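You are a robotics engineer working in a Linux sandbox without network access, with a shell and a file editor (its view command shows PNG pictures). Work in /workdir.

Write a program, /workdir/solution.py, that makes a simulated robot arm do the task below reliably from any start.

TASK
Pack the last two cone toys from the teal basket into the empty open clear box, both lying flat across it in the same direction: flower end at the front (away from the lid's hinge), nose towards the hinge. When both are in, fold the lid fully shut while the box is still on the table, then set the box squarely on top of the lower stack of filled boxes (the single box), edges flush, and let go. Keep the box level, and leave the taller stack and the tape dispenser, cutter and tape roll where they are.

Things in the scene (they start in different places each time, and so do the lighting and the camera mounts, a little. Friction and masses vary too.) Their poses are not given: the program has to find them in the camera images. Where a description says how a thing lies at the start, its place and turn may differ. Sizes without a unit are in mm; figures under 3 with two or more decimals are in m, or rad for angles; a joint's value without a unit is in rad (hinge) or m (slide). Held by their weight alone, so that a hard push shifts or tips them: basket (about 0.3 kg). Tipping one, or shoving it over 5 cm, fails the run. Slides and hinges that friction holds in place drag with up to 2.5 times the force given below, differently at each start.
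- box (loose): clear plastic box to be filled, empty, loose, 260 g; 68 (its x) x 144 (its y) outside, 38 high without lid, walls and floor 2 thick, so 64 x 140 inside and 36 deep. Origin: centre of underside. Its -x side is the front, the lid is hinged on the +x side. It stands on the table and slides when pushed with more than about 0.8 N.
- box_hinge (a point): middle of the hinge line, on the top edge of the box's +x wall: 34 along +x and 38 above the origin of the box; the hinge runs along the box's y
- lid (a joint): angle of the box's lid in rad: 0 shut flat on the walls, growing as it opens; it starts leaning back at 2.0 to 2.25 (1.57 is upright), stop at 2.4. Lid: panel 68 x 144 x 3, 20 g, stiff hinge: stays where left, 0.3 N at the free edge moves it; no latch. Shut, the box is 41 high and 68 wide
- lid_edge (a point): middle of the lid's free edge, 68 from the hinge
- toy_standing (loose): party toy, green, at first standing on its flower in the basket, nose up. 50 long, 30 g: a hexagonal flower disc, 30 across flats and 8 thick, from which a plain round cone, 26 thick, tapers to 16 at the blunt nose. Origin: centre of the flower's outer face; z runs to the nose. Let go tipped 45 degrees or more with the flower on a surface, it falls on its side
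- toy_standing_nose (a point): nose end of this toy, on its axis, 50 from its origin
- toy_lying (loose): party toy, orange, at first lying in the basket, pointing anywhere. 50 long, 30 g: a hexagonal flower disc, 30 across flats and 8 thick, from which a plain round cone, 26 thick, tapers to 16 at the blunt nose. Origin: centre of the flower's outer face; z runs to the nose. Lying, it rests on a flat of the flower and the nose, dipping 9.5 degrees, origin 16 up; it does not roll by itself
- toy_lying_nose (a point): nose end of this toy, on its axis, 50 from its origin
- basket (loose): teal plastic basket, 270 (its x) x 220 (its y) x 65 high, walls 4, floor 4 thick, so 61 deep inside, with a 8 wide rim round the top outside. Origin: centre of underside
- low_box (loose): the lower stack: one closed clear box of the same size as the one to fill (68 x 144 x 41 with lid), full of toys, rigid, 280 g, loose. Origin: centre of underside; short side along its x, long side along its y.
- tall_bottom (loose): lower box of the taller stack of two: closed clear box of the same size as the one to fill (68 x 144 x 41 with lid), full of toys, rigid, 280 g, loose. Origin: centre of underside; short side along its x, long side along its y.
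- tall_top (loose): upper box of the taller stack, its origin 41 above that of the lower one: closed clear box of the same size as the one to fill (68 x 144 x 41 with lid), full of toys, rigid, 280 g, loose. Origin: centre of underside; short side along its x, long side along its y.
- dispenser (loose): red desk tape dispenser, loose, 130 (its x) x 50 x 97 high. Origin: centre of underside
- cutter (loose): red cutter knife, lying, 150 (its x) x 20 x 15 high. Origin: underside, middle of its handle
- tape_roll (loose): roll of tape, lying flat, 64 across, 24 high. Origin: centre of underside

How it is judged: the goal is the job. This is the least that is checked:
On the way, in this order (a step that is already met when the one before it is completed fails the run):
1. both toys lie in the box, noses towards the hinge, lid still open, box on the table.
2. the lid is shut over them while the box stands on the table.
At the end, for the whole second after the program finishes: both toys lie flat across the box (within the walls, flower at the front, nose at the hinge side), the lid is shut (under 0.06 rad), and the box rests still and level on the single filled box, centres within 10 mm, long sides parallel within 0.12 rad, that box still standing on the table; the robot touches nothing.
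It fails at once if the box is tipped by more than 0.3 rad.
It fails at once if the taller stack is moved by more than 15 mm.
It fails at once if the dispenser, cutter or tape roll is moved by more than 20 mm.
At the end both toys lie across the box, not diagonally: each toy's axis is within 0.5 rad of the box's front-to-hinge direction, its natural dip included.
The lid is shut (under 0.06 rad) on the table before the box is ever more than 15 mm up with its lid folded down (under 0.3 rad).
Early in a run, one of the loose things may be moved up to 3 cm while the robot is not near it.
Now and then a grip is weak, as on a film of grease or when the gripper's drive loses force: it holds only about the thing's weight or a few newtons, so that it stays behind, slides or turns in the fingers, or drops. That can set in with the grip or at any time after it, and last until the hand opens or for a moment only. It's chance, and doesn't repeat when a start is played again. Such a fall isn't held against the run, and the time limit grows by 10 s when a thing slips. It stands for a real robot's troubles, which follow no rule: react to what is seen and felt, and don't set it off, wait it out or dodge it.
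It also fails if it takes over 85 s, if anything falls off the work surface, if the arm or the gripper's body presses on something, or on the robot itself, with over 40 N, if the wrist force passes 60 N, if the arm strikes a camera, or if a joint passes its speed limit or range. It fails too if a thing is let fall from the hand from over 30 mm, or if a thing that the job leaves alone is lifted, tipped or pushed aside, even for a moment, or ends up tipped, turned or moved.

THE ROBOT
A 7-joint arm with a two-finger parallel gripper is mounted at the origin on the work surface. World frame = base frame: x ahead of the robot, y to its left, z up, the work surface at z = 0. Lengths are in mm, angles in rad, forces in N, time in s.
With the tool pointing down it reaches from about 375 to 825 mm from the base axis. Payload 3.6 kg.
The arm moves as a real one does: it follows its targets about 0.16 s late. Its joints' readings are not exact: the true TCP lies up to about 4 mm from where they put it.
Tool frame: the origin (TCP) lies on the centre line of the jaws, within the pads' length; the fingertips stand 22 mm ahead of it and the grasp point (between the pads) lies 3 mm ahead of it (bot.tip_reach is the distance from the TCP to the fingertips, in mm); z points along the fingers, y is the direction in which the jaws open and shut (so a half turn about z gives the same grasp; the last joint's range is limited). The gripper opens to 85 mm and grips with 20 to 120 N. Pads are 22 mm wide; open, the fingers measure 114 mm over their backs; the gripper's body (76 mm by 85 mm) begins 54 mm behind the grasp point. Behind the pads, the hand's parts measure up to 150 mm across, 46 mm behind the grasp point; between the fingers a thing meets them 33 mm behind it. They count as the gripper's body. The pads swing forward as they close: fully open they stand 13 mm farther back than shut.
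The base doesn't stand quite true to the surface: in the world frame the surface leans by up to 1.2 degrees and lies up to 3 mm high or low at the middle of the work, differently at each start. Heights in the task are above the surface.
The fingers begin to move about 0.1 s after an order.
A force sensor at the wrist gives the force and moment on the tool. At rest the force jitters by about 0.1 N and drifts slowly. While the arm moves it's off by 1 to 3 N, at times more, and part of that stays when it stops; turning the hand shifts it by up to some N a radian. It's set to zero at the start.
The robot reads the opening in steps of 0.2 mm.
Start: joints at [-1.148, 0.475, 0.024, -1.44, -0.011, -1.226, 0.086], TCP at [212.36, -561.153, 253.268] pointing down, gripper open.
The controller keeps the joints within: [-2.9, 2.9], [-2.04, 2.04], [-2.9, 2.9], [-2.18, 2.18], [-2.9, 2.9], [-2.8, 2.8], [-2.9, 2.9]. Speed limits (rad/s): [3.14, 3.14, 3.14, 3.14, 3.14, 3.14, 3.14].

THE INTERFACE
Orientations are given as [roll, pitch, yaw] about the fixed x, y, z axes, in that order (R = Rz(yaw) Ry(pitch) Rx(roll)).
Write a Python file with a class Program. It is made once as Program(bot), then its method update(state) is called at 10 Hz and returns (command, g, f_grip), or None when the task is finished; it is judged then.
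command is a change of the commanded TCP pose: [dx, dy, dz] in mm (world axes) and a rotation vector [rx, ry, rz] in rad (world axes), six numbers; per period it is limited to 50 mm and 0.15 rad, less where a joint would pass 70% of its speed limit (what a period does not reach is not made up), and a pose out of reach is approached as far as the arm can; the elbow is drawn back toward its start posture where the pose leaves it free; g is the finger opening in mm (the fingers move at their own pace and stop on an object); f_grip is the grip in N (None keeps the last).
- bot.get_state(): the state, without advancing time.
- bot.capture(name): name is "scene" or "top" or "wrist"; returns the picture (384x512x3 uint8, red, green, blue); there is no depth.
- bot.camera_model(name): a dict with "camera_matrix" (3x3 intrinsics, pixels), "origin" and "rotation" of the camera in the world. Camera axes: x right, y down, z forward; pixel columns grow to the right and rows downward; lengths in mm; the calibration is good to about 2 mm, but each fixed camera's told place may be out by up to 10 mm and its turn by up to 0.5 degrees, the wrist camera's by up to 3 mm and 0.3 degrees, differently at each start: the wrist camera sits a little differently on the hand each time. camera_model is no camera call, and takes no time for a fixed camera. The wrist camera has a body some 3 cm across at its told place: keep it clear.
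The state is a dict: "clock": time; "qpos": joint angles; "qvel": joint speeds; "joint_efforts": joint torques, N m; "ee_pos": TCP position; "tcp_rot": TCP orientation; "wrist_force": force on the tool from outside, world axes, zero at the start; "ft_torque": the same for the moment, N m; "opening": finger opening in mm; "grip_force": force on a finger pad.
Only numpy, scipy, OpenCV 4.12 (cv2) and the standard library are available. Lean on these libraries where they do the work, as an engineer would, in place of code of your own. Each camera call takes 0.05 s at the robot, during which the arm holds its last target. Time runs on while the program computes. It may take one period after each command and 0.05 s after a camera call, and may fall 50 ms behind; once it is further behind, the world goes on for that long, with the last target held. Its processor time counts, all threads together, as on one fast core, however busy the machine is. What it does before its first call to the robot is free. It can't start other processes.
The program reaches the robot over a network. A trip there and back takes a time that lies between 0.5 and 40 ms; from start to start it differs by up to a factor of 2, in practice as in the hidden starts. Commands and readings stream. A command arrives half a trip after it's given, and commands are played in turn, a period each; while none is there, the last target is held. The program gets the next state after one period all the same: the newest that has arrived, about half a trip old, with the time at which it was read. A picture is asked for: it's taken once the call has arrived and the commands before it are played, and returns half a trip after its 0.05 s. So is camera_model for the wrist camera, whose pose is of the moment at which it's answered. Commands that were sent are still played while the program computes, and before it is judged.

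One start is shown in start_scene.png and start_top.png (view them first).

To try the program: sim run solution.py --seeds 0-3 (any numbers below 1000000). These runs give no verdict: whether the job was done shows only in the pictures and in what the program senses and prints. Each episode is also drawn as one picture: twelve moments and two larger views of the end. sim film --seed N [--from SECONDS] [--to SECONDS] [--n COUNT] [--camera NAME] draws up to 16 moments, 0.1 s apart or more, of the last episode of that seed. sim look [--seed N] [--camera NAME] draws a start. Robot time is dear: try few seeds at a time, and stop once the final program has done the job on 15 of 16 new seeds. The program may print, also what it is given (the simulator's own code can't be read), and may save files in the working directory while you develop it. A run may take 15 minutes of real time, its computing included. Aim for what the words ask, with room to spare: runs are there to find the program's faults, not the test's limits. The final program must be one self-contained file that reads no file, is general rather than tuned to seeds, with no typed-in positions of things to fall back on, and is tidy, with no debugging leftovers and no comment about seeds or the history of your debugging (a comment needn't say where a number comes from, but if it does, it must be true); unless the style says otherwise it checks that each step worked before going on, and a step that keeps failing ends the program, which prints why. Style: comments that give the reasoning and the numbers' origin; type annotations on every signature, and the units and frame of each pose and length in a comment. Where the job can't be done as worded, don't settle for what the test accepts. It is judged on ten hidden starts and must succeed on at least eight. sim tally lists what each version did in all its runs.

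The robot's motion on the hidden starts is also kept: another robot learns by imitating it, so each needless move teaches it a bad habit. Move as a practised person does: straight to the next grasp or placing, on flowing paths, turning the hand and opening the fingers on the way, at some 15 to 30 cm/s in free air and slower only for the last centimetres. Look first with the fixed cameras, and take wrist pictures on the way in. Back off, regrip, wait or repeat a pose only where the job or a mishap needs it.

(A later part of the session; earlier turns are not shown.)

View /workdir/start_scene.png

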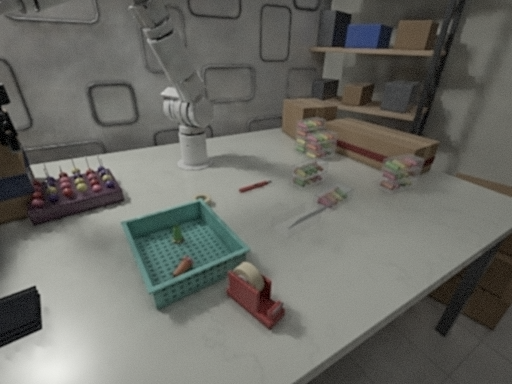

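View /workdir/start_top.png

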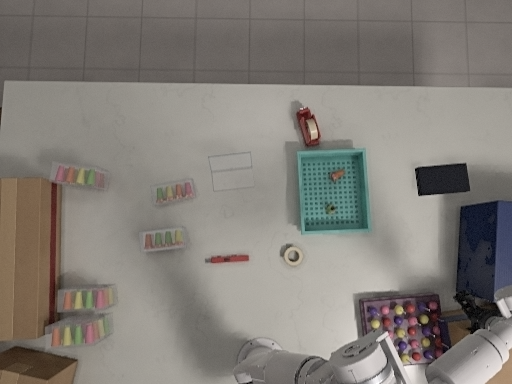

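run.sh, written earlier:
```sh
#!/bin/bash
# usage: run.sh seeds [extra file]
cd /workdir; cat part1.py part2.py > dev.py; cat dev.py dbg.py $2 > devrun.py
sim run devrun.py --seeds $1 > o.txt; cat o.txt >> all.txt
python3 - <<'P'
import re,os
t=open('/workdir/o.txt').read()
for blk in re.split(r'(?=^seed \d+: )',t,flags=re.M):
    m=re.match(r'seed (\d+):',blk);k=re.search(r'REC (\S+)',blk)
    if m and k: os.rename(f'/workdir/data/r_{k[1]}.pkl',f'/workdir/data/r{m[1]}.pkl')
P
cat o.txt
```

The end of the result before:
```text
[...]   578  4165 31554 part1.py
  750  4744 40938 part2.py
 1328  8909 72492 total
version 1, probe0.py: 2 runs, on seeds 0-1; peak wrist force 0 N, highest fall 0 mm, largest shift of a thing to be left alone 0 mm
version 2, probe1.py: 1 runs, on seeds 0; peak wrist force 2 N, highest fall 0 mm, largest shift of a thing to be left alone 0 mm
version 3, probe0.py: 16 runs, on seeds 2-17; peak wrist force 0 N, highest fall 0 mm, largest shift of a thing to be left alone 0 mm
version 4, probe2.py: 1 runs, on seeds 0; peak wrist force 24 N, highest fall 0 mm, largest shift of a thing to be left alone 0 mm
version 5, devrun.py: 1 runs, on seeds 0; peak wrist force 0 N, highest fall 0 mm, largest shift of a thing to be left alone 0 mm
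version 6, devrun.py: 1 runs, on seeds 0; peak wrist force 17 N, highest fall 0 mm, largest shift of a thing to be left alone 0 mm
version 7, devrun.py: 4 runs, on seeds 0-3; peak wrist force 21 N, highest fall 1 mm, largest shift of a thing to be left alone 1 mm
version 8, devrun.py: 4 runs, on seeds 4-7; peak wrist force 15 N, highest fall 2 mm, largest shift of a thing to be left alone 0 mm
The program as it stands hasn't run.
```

```bash
cd /workdir; sed -n 305,495p part2.py; echo -------; sed -n 303,338p part1.py
```

```bash
cd /workdir; ./run.sh 1,4,11,31 | cut -c1-230
```

```text
            self.table = Surface(self.box.pos)
            rows, self.desk = find_things(top, self.basket)
            lying = find_toy(top, "orange", self.support, lambda p: self.basket.covers(p, BASKET_HALF))
            standing = lying and find_toy(top, "olive", self.support, lambda p: (
                self.basket.covers(p, BASKET_HALF - 20) and np.linalg.norm(p - lying.middle) > 35))
            if standing and len(rows) >= 2:
                self.toys = {"orange": replace(lying, standing=False), "green": replace(standing, standing=True)}
                self.low, self.tall = sort_stacks(top, self.arm.look_from("scene"), rows, self.box)
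                return
        raise Failure("the top camera does not show the basket, both toys, the open box and both stacks")

    def resurvey(self, marker: str) -> None:
        """Follow up on the stacks and the desk things, since one may have been moved by up to 30 mm.

        The toy of colour `marker`, which the wrist camera has seen in the box, shows the top camera's error.
        """
        top = self.arm.look_from("top")
        toy = find_toy(top, marker, self.support, lambda p: np.linalg.norm(p - self.toys[marker].middle) < 30)
        if toy:
            top.origin = top.origin + (self.toys[marker].middle - toy.middle) * [1, 1, 0]
        rows, desk = find_things(top, self.basket)
        for stack, layer in ((self.low, 0), (self.tall, 1)):
            for seen in (row_pose(top, row, layer) for row in rows):
                if np.linalg.norm(seen.pos[:2] - stack.pos[:2]) < 45:
                    stack.pos, stack.yaw = seen.pos, seen.yaw
        self.desk = [next((new for new in desk if new.height == old.height and
                           np.linalg.norm(new.place.pos - old.place.pos) < 45), old) for old in self.desk]

    def support(self, point: Array) -> float:
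        """Height (mm, world) of what a toy at this world point rests on."""
        if self.box.covers(point, BOX_HALF):
            return self.box.pos[2] + BOX_WALL
        return self.table.height(point) + (BASKET_WALL if self.basket.covers(point, BASKET_HALF) else 0.0)

    def bystanders(self) -> list[Block]:
        """The stacks (the low one first) and the desk things."""
        blocks = [Block(self.low, BOX_HALF, BOX_HEIGHT), Block(self.tall, BOX_HALF, 2 * BOX_HEIGHT)] + self.desk
        for block in blocks:
            block.place.pos[2] = self.table.height(block.place.pos)
        return blocks

    def obstacles(self, point: Array) -> list[Block]:
        """What the hand must keep clear of when it works at a world point, while the lid is open."""
        back, rise = -LID_WIDTH * np.cos(self.box.lid), LID_WIDTH * np.sin(self.box.lid)
        lid = [Block(Thing(self.box.to_world([BOX_HALF[0] + share * back, 0, 0]), self.box.yaw),
                     np.array([back / 6, BOX_HALF[1]]), WALL_TOP + share * rise) for share in (1 / 6, 3 / 6, 5 / 6, 1)]
        return (self.bystanders() + lid + container(self.box, BOX_HALF - BOX_WALL, BOX_WALL, WALL_TOP, point) +
                container(self.basket, BASKET_HALF - BASKET_WALL, BASKET_WALL + BASKET_RIM, BASKET_HEIGHT, point))

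    def see_toy(self, view: View, colour: str) -> Optional[Toy]:
        """A loose toy of this colour, not mistaking the boxed ones or the desk things for it."""
        for block in self.bystanders():
            if np.all((block.corners() - view.origin) @ view.axes[:, 2] > 20):
                view.hide(block.corners(), 0)
        return find_toy(view, colour, self.support, in_work_area)

    def see_basket(self, view: View, point: Array) -> None:
        """Refine the height of the basket's floor round a world point, and the basket's pose."""
        floor = basket_floor(view, np.r_[point[:2], self.support(point)])
        if floor is not None and abs(floor - self.support(point)) < 15:
            self.table.learn(np.r_[point[:2], floor - BASKET_WALL])
        self.basket.pos[2] = self.table.height(self.basket.pos)
        if view.origin[2] > self.basket.pos[2] + 220:  # from lower down too little of the rim shows
            self.basket = fit_basket(view, self.basket) or self.basket

    def travel(self, pose: Array) -> Steps:
        """Go over everything to above a hand pose; returns near the end, in time for a look."""
        height = self.table.height(pose) + TRAVEL_HEIGHT
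        yield from self.arm.rise(height)
        self.arm.motion.add(free_path(self.arm.motion.goal, raised(pose, height - pose[2])))
        yield from self.arm.flow(0.2)
        if self.arm.limited:
            yield from self.arm.arrive()

    # ---- The toys ----
    def is_packed(self, toy: Toy) -> bool:
        """Whether a toy lies across the box, nose to the hinge; 0.47 rad askew is the most allowed."""
        return (not toy.standing and self.box.covers(toy.middle, np.array([12.0, 60.0])) and
                abs(wrap(toy.yaw - self.box.yaw)) < 0.3)

    def pack(self, colour: str, again: bool) -> Steps:
        """Bring one toy from wherever it is to its place in the box."""
        if again:
            yield from self.search(colour)
        for _ in range(3):
            pose = yield from self.reach_for(colour)
            if pose is None:
                return
            if not self.toys[colour].standing:
                yield from self.put_in_box(colour)
                return
            yield from self.lay_down(colour)
        raise Mishap("it does not stay on its side")

    def plan_grasp(self, colour: str, margin: float) -> tuple[Array, float]:
        """The hand pose and opening (mm) to take a toy by the middle of its cone.

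        It is the cheapest that keeps `margin` mm from obstacles and from the ends of the arm's reach,
        or else the one with most room.
        """
        toy, options = self.toys[colour], []
        if toy.standing:
            # It will fall towards the camera's side: best the way the hand points now and will point in the box.
            now = self.arm.motion.goal[3]
            for turn in np.arange(-15, 16) * 0.2:
                pose = hand_pose(toy.middle, reachable_yaw(now + turn, toy.middle), TIP_FROM)
                pose[:3] += 7.0 * hand_axes(pose)[:, 2]  # its middle 7 mm inside the pads
                tipped = self.tipped(pose, toy)
                regrasp = hand_pose(tipped[:3] + 15 * heading(pose[3]) - up(20), pose[3])
                options.append((abs(pose[3] - now) + 0.5 * abs(pose[3] - self.box.yaw), [pose, tipped, regrasp], TOY_OPENING))
        else:
            yaw = reachable_yaw(toy.yaw, toy.middle)  # at most 0.32 rad off; the closing pads turn the toy that far
            for pitch, roll in ((p, r) for p in (0, -0.12, 0.12, -0.3, 0.3) for r in (0, -0.15, 0.15)):
                tips = np.r_[toy.middle[:2], toy.support() + TIP_CLEARANCE + 8 * (abs(pitch) + abs(roll))]
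                options += [(10 * (abs(pitch) + abs(roll)) + cost, [hand_pose(tips, yaw, pitch, roll)], opening)
                            for opening, cost in ((TOY_OPENING, 0.0), (40.0, 1.0), (33.0, 3.0))]
        blocks = self.obstacles(toy.middle) + [
            Block(Thing(other.middle, other.yaw), np.array([17.0 if other.standing else 25.0, 17.0]),
                  TOY_LENGTH / 2 if other.standing else 19.0) for other in self.toys.values() if other is not toy]
        blocks = [block for block in blocks if block.distance(toy.middle[None]) < 170]
        tried = []
        for _, poses, opening in sorted(options, key=lambda option: option[0]):
            room = min(reach_left(pose) for pose in poses) / 3  # the wrist moves three times as far as the hand's body
            if room > -margin:
                room = min(room, *(clearance(from_tool(pose, hand_points(opening)), blocks) for pose in poses))
            if room > margin:
                return poses[0], opening
            tried.append((room, poses[0], opening))
        DEBUG.append(('tight',max(t[0] for t in tried)))
        return max(tried, key=lambda option: option[0])[1:]

    def tipped(self, grasp: Array, toy: Toy) -> Array:
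        """The hand pose at which a standing toy, taken at `grasp`, is let go: tipped, its flower just off the floor."""
        angle = TIP_TO - TIP_FROM
        middle = np.r_[toy.middle[:2], toy.support() + TOY_LENGTH / 2 * np.cos(angle) + 17.3 * np.sin(angle) + 3.0]
        if self.basket.covers(middle, BASKET_HALF):  # up to 25 mm towards the basket's middle, away from the walls
            inwards = (self.basket.pos - middle) * [1, 1, 0]
            middle += inwards * min(1.0, 25 / (np.linalg.norm(inwards) + 1e-6))
        pose = hand_pose(np.zeros(3), grasp[3], TIP_TO)
        pose[:3] = middle - from_tool(pose, to_tool(grasp, toy.middle))
        return pose

    def reach_for(self, colour: str) -> Steps:
        """Go to a toy, looking on the way in, and grip it. Returns the hand pose, or None if it is packed already."""
        arm = self.arm
        for _ in range(3):
            near = np.linalg.norm(self.toys[colour].middle[:2] - arm.motion.goal[:2]) < 25
            # Extra room for the standing toy, so that the close look does not call for another side.
            pose, arm.opening = self.plan_grasp(colour, 9.0 if self.toys[colour].standing else 3.0)
            if not near or abs(pose[3] - arm.motion.goal[3]) > 0.5:
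                yield from self.travel(pose)
            else:
                yield from arm.flow(0.1)
            view, _ = arm.look()
            hover = max(arm.motion.goal[2] - 35, self.toys[colour].support() + 85)
            if hover < arm.motion.goal[2]:  # keep sinking, still above the basket's rim, while the picture is read
                arm.motion.add(raised(arm.motion.goal, hover - arm.motion.goal[2]), least=0.6)
            yield from arm.tick()
            if self.basket.covers(pose[:3], BASKET_HALF):
                self.see_basket(view, pose[:3])
            toy = self.see_toy(view, colour)
            if toy is None:
                raise Mishap("it is not where it was last seen")
            self.toys[colour] = toy
            if self.is_packed(toy):
                return None
            yield from arm.tick()
            pose, arm.opening = self.plan_grasp(colour, 3.0)
            change = pose - arm.motion.goal
            if np.linalg.norm(change[:2]) < 45 and abs(change[3]) < 0.6 and abs(change[4]) < 0.35:
                break
        else:
            raise Mishap("it looks different from each place")
        # Line up first, so that the fingers pass the toy going straight down.
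        lining_up = arm.motion.add(raised(pose, -change[2]))
        yield from arm.wait(lining_up - 0.3)
        arm.motion.add(pose, speed=200.0, least=0.7)
        if (yield from arm.arrive()) and arm.pose()[2] > pose[2] + 4:
            raise Mishap("the fingers met something on the way down")
        yield from arm.grip(TOY_GRIP, 12.0, 36.0)
        return pose

    def lay_down(self, colour: str) -> Steps:
        """Tip the gripped standing toy over, let it fall on its side and come upright above it."""
        arm, toy = self.arm, self.toys[colour]
        tipped = self.tipped(arm.pose(), toy)
        # Turn it well off the floor: its rim swings 6 mm lower on the way, and a touch would turn it back.
        arm.motion.add(raised(arm.motion.goal, 20.0), least=0.5)
        yield from arm.wait(0.2)
        yield from arm.wait(arm.motion.add(raised(tipped, 15.0)) - 0.5)
        arm.motion.add(tipped, least=0.6)
-------
        return None
    if guess is None:
        guess = footprint(view.on_level(pixels_of(parts[0]), BASKET_HEIGHT))[0]
    outline = view.outline(parts[0])
    corners = np.vstack([rectangle(BASKET_HALF + BASKET_RIM, BASKET_HEIGHT), rectangle(BASKET_HALF, 0.0)])

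    def moved(p: Array) -> Thing:
        return Thing(guess.pos + [p[0], p[1], 0.0], guess.yaw + p[2] / 100)

    def misfit(p: Array) -> Array:
        # The weak pull towards the guess settles whatever the visible edges leave open.
        return np.r_[hull_distance(view.project(moved(p).to_world(corners)), outline), 0.05 * p]

    fit = least_squares(misfit, np.zeros(3), loss="soft_l1", max_nfev=25)
    DEBUG.append(('basket',fit.x.round(),np.median(np.abs(fit.fun)).round(1),len(outline)))
    return moved(fit.x) if np.median(np.abs(fit.fun)) < 4.0 and np.abs(fit.x).max() < 55 else None


def basket_floor(view: View, near: Array) -> Optional[float]:
    """Height (mm, world) of the basket's floor round the point `near`, from how far apart its holes look."""
    size = int(HOLE_PITCH * view.scale(near)) | 1
    grey = view.val.astype(np.float32)
    holes = morph((grey < 0.88 * cv2.blur(grey, (size, size))) & view.mask("teal"), cv2.MORPH_OPEN, 3)
    _, _, stats, centres = cv2.connectedComponentsWithStats(holes.astype(np.uint8))
    area = stats[:, cv2.CC_STAT_AREA] / size ** 2
    points = view.on_level(centres[(area > 0.08) & (area < 0.4)], near[2])
    points = points[np.linalg.norm(points - near, axis=1) < 75]
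    pairs = cKDTree(points).query_pairs(1.15 * HOLE_PITCH, output_type="ndarray")
    gaps = np.linalg.norm(points[pairs[:, 0]] - points[pairs[:, 1]], axis=1)
    if len(gaps) < 20:
        return None
    pitch = gaps[np.abs(gaps - np.median(gaps)) < 0.6].mean()
    return view.origin[2] - (view.origin[2] - near[2]) * HOLE_PITCH / pitch


def toy_parts(middle: Array, axis: Array) -> tuple[Array, Array]:
```

```text
seed 1: ran (35.13 s, 0.25 s of it while the program computed)
  peaks (forces smoothed over 0.04 s; joint_speed as a share of its limit): {'wrist_N': 14.39, 'joint_speed': 0.43}
  printed:
       v0 find_toy 3ms [ 498.41 -174.54   15.87] 0.47 0.0 []
       v0 find_toy 3ms [ 372.42 -215.59   15.87] -1.42 1.0 []
       dbg 0.0 [('basket', array([-0.,  0., -0.]), (0.3), 149), ((0.043), 0.24), [-0.88, -0.46, -0.62, -0.8]]
    2.4 look [ 477.38 -197.46  132.8     0.36    0.      0.  ]
       v2 basket_floor 0ms 8.916119779038127 []
       v2 find_toy 49ms [ 506.84 -189.7    20.66] 0.45 0.0 [([7.8, 211.4, 510.4], 0.29)]
       dbg 2.5 [('basket', array([  4., -17.,  -0.]), (0.9), 144)]
    6.0 look [485.03  46.98 128.53   0.19  -0.     0.  ]
       v3 fit_box 45ms [484.     9.14   2.27] 0.15 2.12 [(([6, 6, 6, 2]), ([0.04, 0.04, 0.01, 0.04]), 0.53)]
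       dbg 6.2 [('held', (0.89))]
    8.6 look [478.6   39.03  88.48   0.14   0.     0.  ]
       v4 find_toy 30ms [480.88  40.22  16.14] 0.11 0.0 [([12.3, 234.9, 394.1], 0.32)]
    10.8 look [ 389.03 -204.87  130.27   -1.92   -0.47    0.  ]
       v5 basket_floor 1ms 7.111742954369333 []
       v5 find_toy 27ms [ 382.24 -231.19   32.45] 0.0 1.0 [([286.7, 260.7, 53.9], 0.88)]
       dbg 10.9 [('basket', array([5., 5., 1.]), (0.3), 139)]
    16.0 look [ 404.59 -221.37   59.99   -2.04    0.05   -0.  ]
       v6 basket_floor 1ms 8.990722172902338 []
       v6 find_toy 27ms [ 397.79 -227.91   20.48] -2.02 0.0 [([19.5, 342.4, 470.6], 0.42)]
       v7 find_toy 4ms [472.74  53.5   16.14] 0.06 0.0 []
    20.3 look [480.33 -33.75 129.13  -0.01   0.    -0.  ]
       v8 fit_box 46ms [483.59   7.75   3.38] 0.14 2.13 [(([6, 6, 6, 6]), ([0.05, 0.04, 0.01, 0.04]), 0.11)]
       dbg 20.4 [('held', (0.92))]
    22.6 look [487.81 -23.07  91.61   0.14   0.    -0.  ]
       v9 find_toy 31ms [486.23 -20.79  17.26] 0.12 0.0 [([10.9, 255.1, 406.8], 0.3)]
       v9 fit_box 19ms [483.71   8.65   3.56] 0.15 2.13 [(([6, 5, 6, 6]), ([0.05, 0.04, 0.01, 0.04]), 0.14)]
       v9 find_toy 31ms [480.66  39.54  17.26] 0.13 0.0 [([12.8, 136.6, 340.4], 0.26)]
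       dbg 27.0 [('seat', (0.7039322073580863))]
    27.7 look [467.65   5.89  71.16   1.72   0.    -0.  ]
       v10 fit_box 23ms [486.21   6.17   0.69] 0.14 0.0 [(([6, 6, 5, 0]), ([0.05, 0.05, 0.03, 0.01]), 0.14)]
    30.6 look [512.83 186.57 112.09   1.62  -0.    -0.  ]
       v11 fit_box 15ms [510.93 186.36  93.99] 0.05 0.0 [(([2, 6, 2, 0]), ([0.06, 0.06, 0.03, 0.  ]), 0.36)]
       v11 fit_box 23ms [513.49 216.98   3.63] 0.06 0.0 [(([4, 6, 5, 6]), ([0.02, 0.03, 0.03, 0.02]), 0.12)]
       dbg 32.4 [('seat', (-0.9412961310743597))]
    33.6 look [515.11 217.17 120.83   1.63   0.     0.  ]
       v12 fit_box 15ms [514.29 217.05  43.9 ] 0.06 0.0 [(([6, 6, 6, 6]), ([0.05, 0.05, 0.03, 0.04]), 0.31)]
    Done at 33.6 s
    REC 21191_19897
seed 4: ran (36.99 s, 0.46 s of it while the program computed)
  peaks (forces smoothed over 0.04 s; joint_speed as a share of its limit): {'wrist_N': 16.99, 'joint_speed': 0.52}
  printed:
       v0 find_toy 7ms [ 618.58 -234.37   15.87] -0.15 0.0 []
       v0 find_toy 5ms [ 483.52 -218.24   15.87] -0.62 1.0 []
       dbg 0.0 [('basket', array([-0., -0., -0.]), (0.6), 150), ((0.031), 0.42), [-0.91, -0.6, -0.42, -0.82]]
    2.6 look [ 597.28 -248.32  133.04   -0.2    -0.     -0.  ]
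       v2 basket_floor 0ms 7.370351199186302 []
       v2 find_toy 48ms [ 631.81 -237.05   19.11] -0.18 0.0 [([11.7, 191.4, 489.1], 0.29)]
       dbg 2.8 [('basket', array([ 9., -4.,  1.]), (0.6), 141)]
    6.2 look [564.07   1.14 127.58   0.38   0.     0.  ]
       v3 fit_box 47ms [571.91  11.27   2.69] 0.46 2.26 [(([6, 6, 6, 6]), ([0.06, 0.06, 0.02, 0.05]), 0.14)]
       dbg 6.4 [('held', (0.91))]
    8.6 look [557.74  35.63  90.72   0.46   0.     0.  ]
       v4 find_toy 30ms [557.98  37.22  16.56] 0.44 0.0 [([10.0, 246.7, 406.5], 0.23)]
    10.7 look [ 487.22 -203.56  129.52    1.57   -0.45   -0.  ]
       v5 basket_floor 2ms 9.158674281480671 []
       v5 find_toy 28ms [ 496.36 -221.46   33.87] 0.0 1.0 [([262.6, 297.5, 59.4], 0.89)]
       dbg 10.8 [('basket', array([ 2.,  0., -0.]), (0.5), 122)]
    16.0 look [ 513.84 -219.68   58.14    1.65    0.04    0.01]
       v6 basket_floor 1ms 7.762571632490193 []
       v6 find_toy 31ms [ 512.67 -205.63   19.87] 1.63 0.0 [([21.8, 355.4, 498.3], 0.46)]
       v7 find_toy 4ms [547.74  38.6   16.56] 0.46 0.0 []
    19.8 look [576.88 -34.61 129.41   0.62  -0.    -0.  ]
       v8 fit_box 46ms [571.51  12.1    2.73] 0.46 2.26 [(([6, 6, 6, 6]), ([0.07, 0.06, 0.03, 0.06]), 0.15)]
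       dbg 19.9 [('held', (0.92))]
    22.1 look [583.52 -15.21  90.92   0.46   0.     0.  ]
       v9 find_toy 23ms [584.74 -17.16  16.6 ] 0.46 0.0 [([12.3, 259.1, 411.7], 0.33)]
       v9 fit_box 18ms [572.2   12.97   2.82] 0.46 2.25 [(([6, 5, 6, 6]), ([0.07, 0.06, 0.03, 0.06]), 0.21)]
       v9 find_toy 23ms [557.7  37.2  16.6] 0.46 0.0 [([13.4, 127.6, 292.2], 0.27)]
    Trying to shut the lid, at 26.3 s: the lid did not seat on the walls
    27.7 look [572.23  14.06 127.74   2.04   0.    -0.  ]
       v10 fit_box 80ms [572.64  13.45   0.99] 0.47 0.01 [(([6, 6, 6, 6]), ([0.06, 0.04, 0.03, 0.04]), 0.32)]
    Trying to shut the lid, at 29.3 s: the lid did not seat on the walls
    30.7 look [572.51  14.73 127.7    2.04  -0.    -0.  ]
       v11 fit_box 79ms [572.37  13.94   1.19] 0.46 0.0 [(([6, 6, 6, 6]), ([0.05, 0.05, 0.03, 0.04]), 0.29)]
    Trying to shut the lid, at 32.5 s: the lid did not seat on the walls
    33.9 look [572.13  15.64 127.68   2.04   0.    -0.  ]
       v12 fit_box 86ms [572.61  14.21   1.03] 0.46 0.01 [(([6, 6, 6, 6]), ([0.05, 0.04, 0.04, 0.04]), 0.31)]
    Trying to shut the lid, at 35.5 s: the lid did not seat on the walls
    Stopped at 35.5 s: could not shut the lid in 4 attempts
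    REC 21282_19897
seed 11: ran (37.59 s, 0.24 s of it while the program computed)
  peaks (forces smoothed over 0.04 s; joint_speed as a share of its limit): {'wrist_N': 17.92, 'joint_speed': 0.38}
  printed:
       v0 find_toy 3ms [ 540.37 -275.37   15.87] 0.05 0.0 []
       v0 find_toy 4ms [ 620.38 -271.94   15.87] -0.78 1.0 []
       dbg 0.0 [('basket', array([-0., -1., -0.]), (0.5), 149), ((0.022), 0.44), [-0.92, -0.35, -0.7, -0.82]]
    2.2 look [ 519.48 -289.7   134.09   -0.03   -0.      0.  ]
       v2 basket_floor 0ms 4.186527329135856 []
       v2 find_toy 27ms [ 552.96 -276.64   16.06] 0.0 0.0 [([21.5, 193.2, 503.6], 0.44)]
       dbg 2.4 [('basket', array([11., -4.,  1.]), (1.8), 129)]
    6.1 look [451.09  59.86 126.13   0.22   0.     0.  ]
       v3 fit_box 71ms [466.45  35.87  -3.43] 0.23 2.13 [(([6, 6, 6, 6]), ([0.06, 0.04, 0.01, 0.04]), 0.17)]
       dbg 6.3 [('held', (0.84))]
    8.7 look [458.38  64.76  82.93   0.23   0.01  -0.  ]
       v4 find_toy 31ms [460.02  62.77  10.44] 0.22 0.0 [([13.1, 263.6, 427.5], 0.25)]
    10.4 look [ 606.6  -246.16  126.21    0.23   -0.45   -0.  ]
       v5 basket_floor 0ms 4.629712121380521 []
       v5 find_toy 19ms [ 633.9  -276.28   29.45] 0.0 1.0 [([218.8, 159.7, 51.7], 0.94)]
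       dbg 10.6 [('basket', array([-1., -4., -1.]), (0.6), 136)]
    15.8 look [ 617.3  -281.39   56.26    0.23    0.05   -0.  ]
       v6 basket_floor 0ms 5.320193842339364 []
       v6 find_toy 27ms [ 627.13 -290.15   17.1 ] 0.18 0.0 [([28.1, 302.0, 457.8], 0.51)]
       v7 find_toy 8ms [447.74  64.58  10.44] 0.24 0.0 []
    19.4 look [488.78 -16.13 124.22   0.23   0.    -0.  ]
       v8 fit_box 42ms [467.05  37.49  -5.81] 0.23 2.1 [(([6, 5, 6, 6]), ([0.05, 0.05, 0.01, 0.03]), 0.14)]
       dbg 19.6 [('held', (0.91))]
    21.9 look [473.16   8.8   82.26   0.23   0.     0.  ]
       v9 find_toy 23ms [473.12   6.33   8.06] 0.26 0.0 [([17.3, 289.8, 457.7], 0.26)]
       v9 fit_box 15ms [468.01  35.48  -0.59] 0.23 2.11 [(([6, 5, 6, 6]), ([0.06, 0.04, 0.01, 0.07]), 0.22)]
       v9 find_toy 23ms [459.63  63.63   8.06] 0.23 0.0 [([13.8, 120.6, 257.7], 0.38)]
    Trying to shut the lid, at 25.8 s: the lid did not seat on the walls
    26.9 look [466.65  35.56 119.63   1.8   -0.     0.  ]
       v10 fit_box 79ms [470.4   34.68  -3.35] 0.23 -0.01 [(([6, 6, 4, 6]), ([0.06, 0.05, 0.04, 0.05]), 0.25)]
       dbg 28.9 [('seat', (2.1220868719386843))]
    29.6 look [453.7   30.87  65.62   1.8    0.    -0.  ]
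       v11 fit_box 18ms [470.37  35.06  -2.85] 0.22 0.0 [(([6, 6, 1, 5]), ([0.06, 0.06, 0.03, 0.06]), 0.51)]
    32.8 look [528.56 321.57 111.54   1.57  -0.     0.  ]
       v12 fit_box 15ms [529.97 321.28  91.4 ] 0.0 0.0 [(([4, 6, 2, 0]), ([0.07, 0.08, 0.05, 0.  ]), 0.4)]
       v12 fit_box 23ms [536.82 354.54  -3.3 ] -0.02 0.0 [(([3, 6, 6, 6]), ([0.04, 0.05, 0.04, 0.03]), 0.23)]
       dbg 35.0 [('seat', (-1.8051921810120746))]
    36.1 look [535.24 354.7  114.51   1.55   0.     0.  ]
       v13 fit_box 16ms [537.34 354.24  37.47] -0.02 0.0 [(([6, 6, 5, 6]), ([0.06, 0.09, 0.03, 0.05]), 0.32)]
    Done at 36.1 s
    REC 21511_19901
seed 31: ran (35.12 s, 0.32 s of it while the program computed)
  peaks (forces smoothed over 0.04 s; joint_speed as a share of its limit): {'wrist_N': 11.95, 'joint_speed': 0.64}
  printed:
       v0 find_toy 8ms [ 515.88 -366.21   15.87] 2.73 0.0 []
       v0 find_toy 3ms [ 428.43 -340.95   15.87] -1.28 1.0 []
       dbg 0.0 [('basket', array([-0., -1., -0.]), (0.4), 148), ((0.031), 0.35), [-0.85, -0.72, -0.27, -0.82]]
    2.4 look [ 495.66 -379.41  136.09   -3.19    0.01    0.  ]
       v2 basket_floor 0ms 6.036974255045436 []
       v2 find_toy 35ms [ 500.06 -365.19   17.84] 2.82 0.0 [([13.5, 205.9, 379.8], 0.46)]
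       dbg 2.5 [('basket', array([-14.,  -0.,   1.]), (1.5), 123)]
    7.1 look [613.84 -95.43 128.84  -0.5   -0.01  -0.  ]
       v3 fit_box 43ms [ 602.39 -114.61    5.35] -0.34 2.04 [(([6, 6, 6, 6]), ([0.05, 0.07, 0.02, 0.07]), 0.25)]
       dbg 7.3 [('held', (0.7))]
    9.4 look [612.98 -86.32  93.07  -0.34  -0.    -0.  ]
       v4 find_toy 47ms [606.86 -88.49  19.22] -0.47 0.0 [([10.8, 247.2, 392.1], 0.32)]
    10.9 look [ 446.53 -320.02  129.16    0.01   -0.44    0.  ]
       v5 basket_floor 0ms 3.5323901773774082 []
       v5 find_toy 35ms [ 420.53 -348.1    29.01] 0.0 1.0 [([62.4, 68.2, 22.2], 0.69)]
       dbg 11.1 [('basket', array([ 4., -7.,  0.]), (1.0), 146)]
    16.2 look [ 452.7  -351.46   56.45    0.06    0.05    0.  ]
       v6 basket_floor 2ms 2.6927310800969053 []
       v6 find_toy 31ms [ 452.71 -357.38   14.95] 0.1 0.0 [([76.1, 422.8, 549.2], 0.64)]
       v7 find_toy 3ms [615.49 -80.32  19.22] -0.43 0.0 []
    19.6 look [ 574.81 -169.75  128.48   -0.28   -0.      0.  ]
       v8 fit_box 45ms [ 602.07 -113.48    5.08] -0.33 2.04 [(([6, 4, 6, 6]), ([0.06, 0.04, 0.03, 0.06]), 0.2)]
       dbg 19.7 [('held', (0.84))]
    21.8 look [ 591.21 -141.76   91.13   -0.33    0.     -0.  ]
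       v9 find_toy 35ms [ 593.72 -146.42   18.96] -0.3 0.0 [([9.3, 241.5, 399.0], 0.25)]
       v9 fit_box 23ms [ 602.88 -113.52    4.28] -0.33 2.03 [(([6, 5, 6, 6]), ([0.06, 0.04, 0.03, 0.07]), 0.2)]
       v9 find_toy 39ms [607.44 -89.34  18.96] -0.43 0.0 [([12.5, 116.0, 231.0], 0.35)]
       dbg 26.2 [('seat', (-0.05677202071521492))]
    27.0 look [ 594.88 -100.12   72.07    1.24   -0.     -0.  ]
       v10 fit_box 22ms [ 604.7  -109.46    2.51] -0.33 0.0 [(([6, 6, 5, 5]), ([0.08, 0.07, 0.06, 0.05]), 0.19)]
    30.6 look [628.89 316.94  91.3    1.97  -0.    -0.  ]
       v11 fit_box 19ms [631.46 318.29  73.47] 0.4 0.0 [(([4, 6, 2, 0]), ([0.07, 0.08, 0.07, 0.  ]), 0.23)]
       v11 fit_box 23ms [620.5  350.59   8.41] 0.39 0.0 [(([3, 6, 5, 6]), ([0.06, 0.06, 0.05, 0.02]), 0.24)]
       dbg 32.5 [('seat', (-0.10634881607293778))]
    33.6 look [618.35 347.86 125.68   1.95   0.     0.  ]
       v12 fit_box 15ms [620.95 349.13  49.01] 0.38 0.0 [(([6, 6, 6, 6]), ([0.06, 0.1 , 0.05, 0.05]), 0.37)]
    Done at 33.6 s
    REC 21714_19899
seed 1 drawn, picture: /workdir/pics/film_34_1.png
seed 4 drawn, picture: /workdir/pics/film_34_4.png
seed 11 drawn, picture: /workdir/pics/film_34_11.png
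seed 31 drawn, picture: /workdir/pics/film_34_31.png
4 run
```

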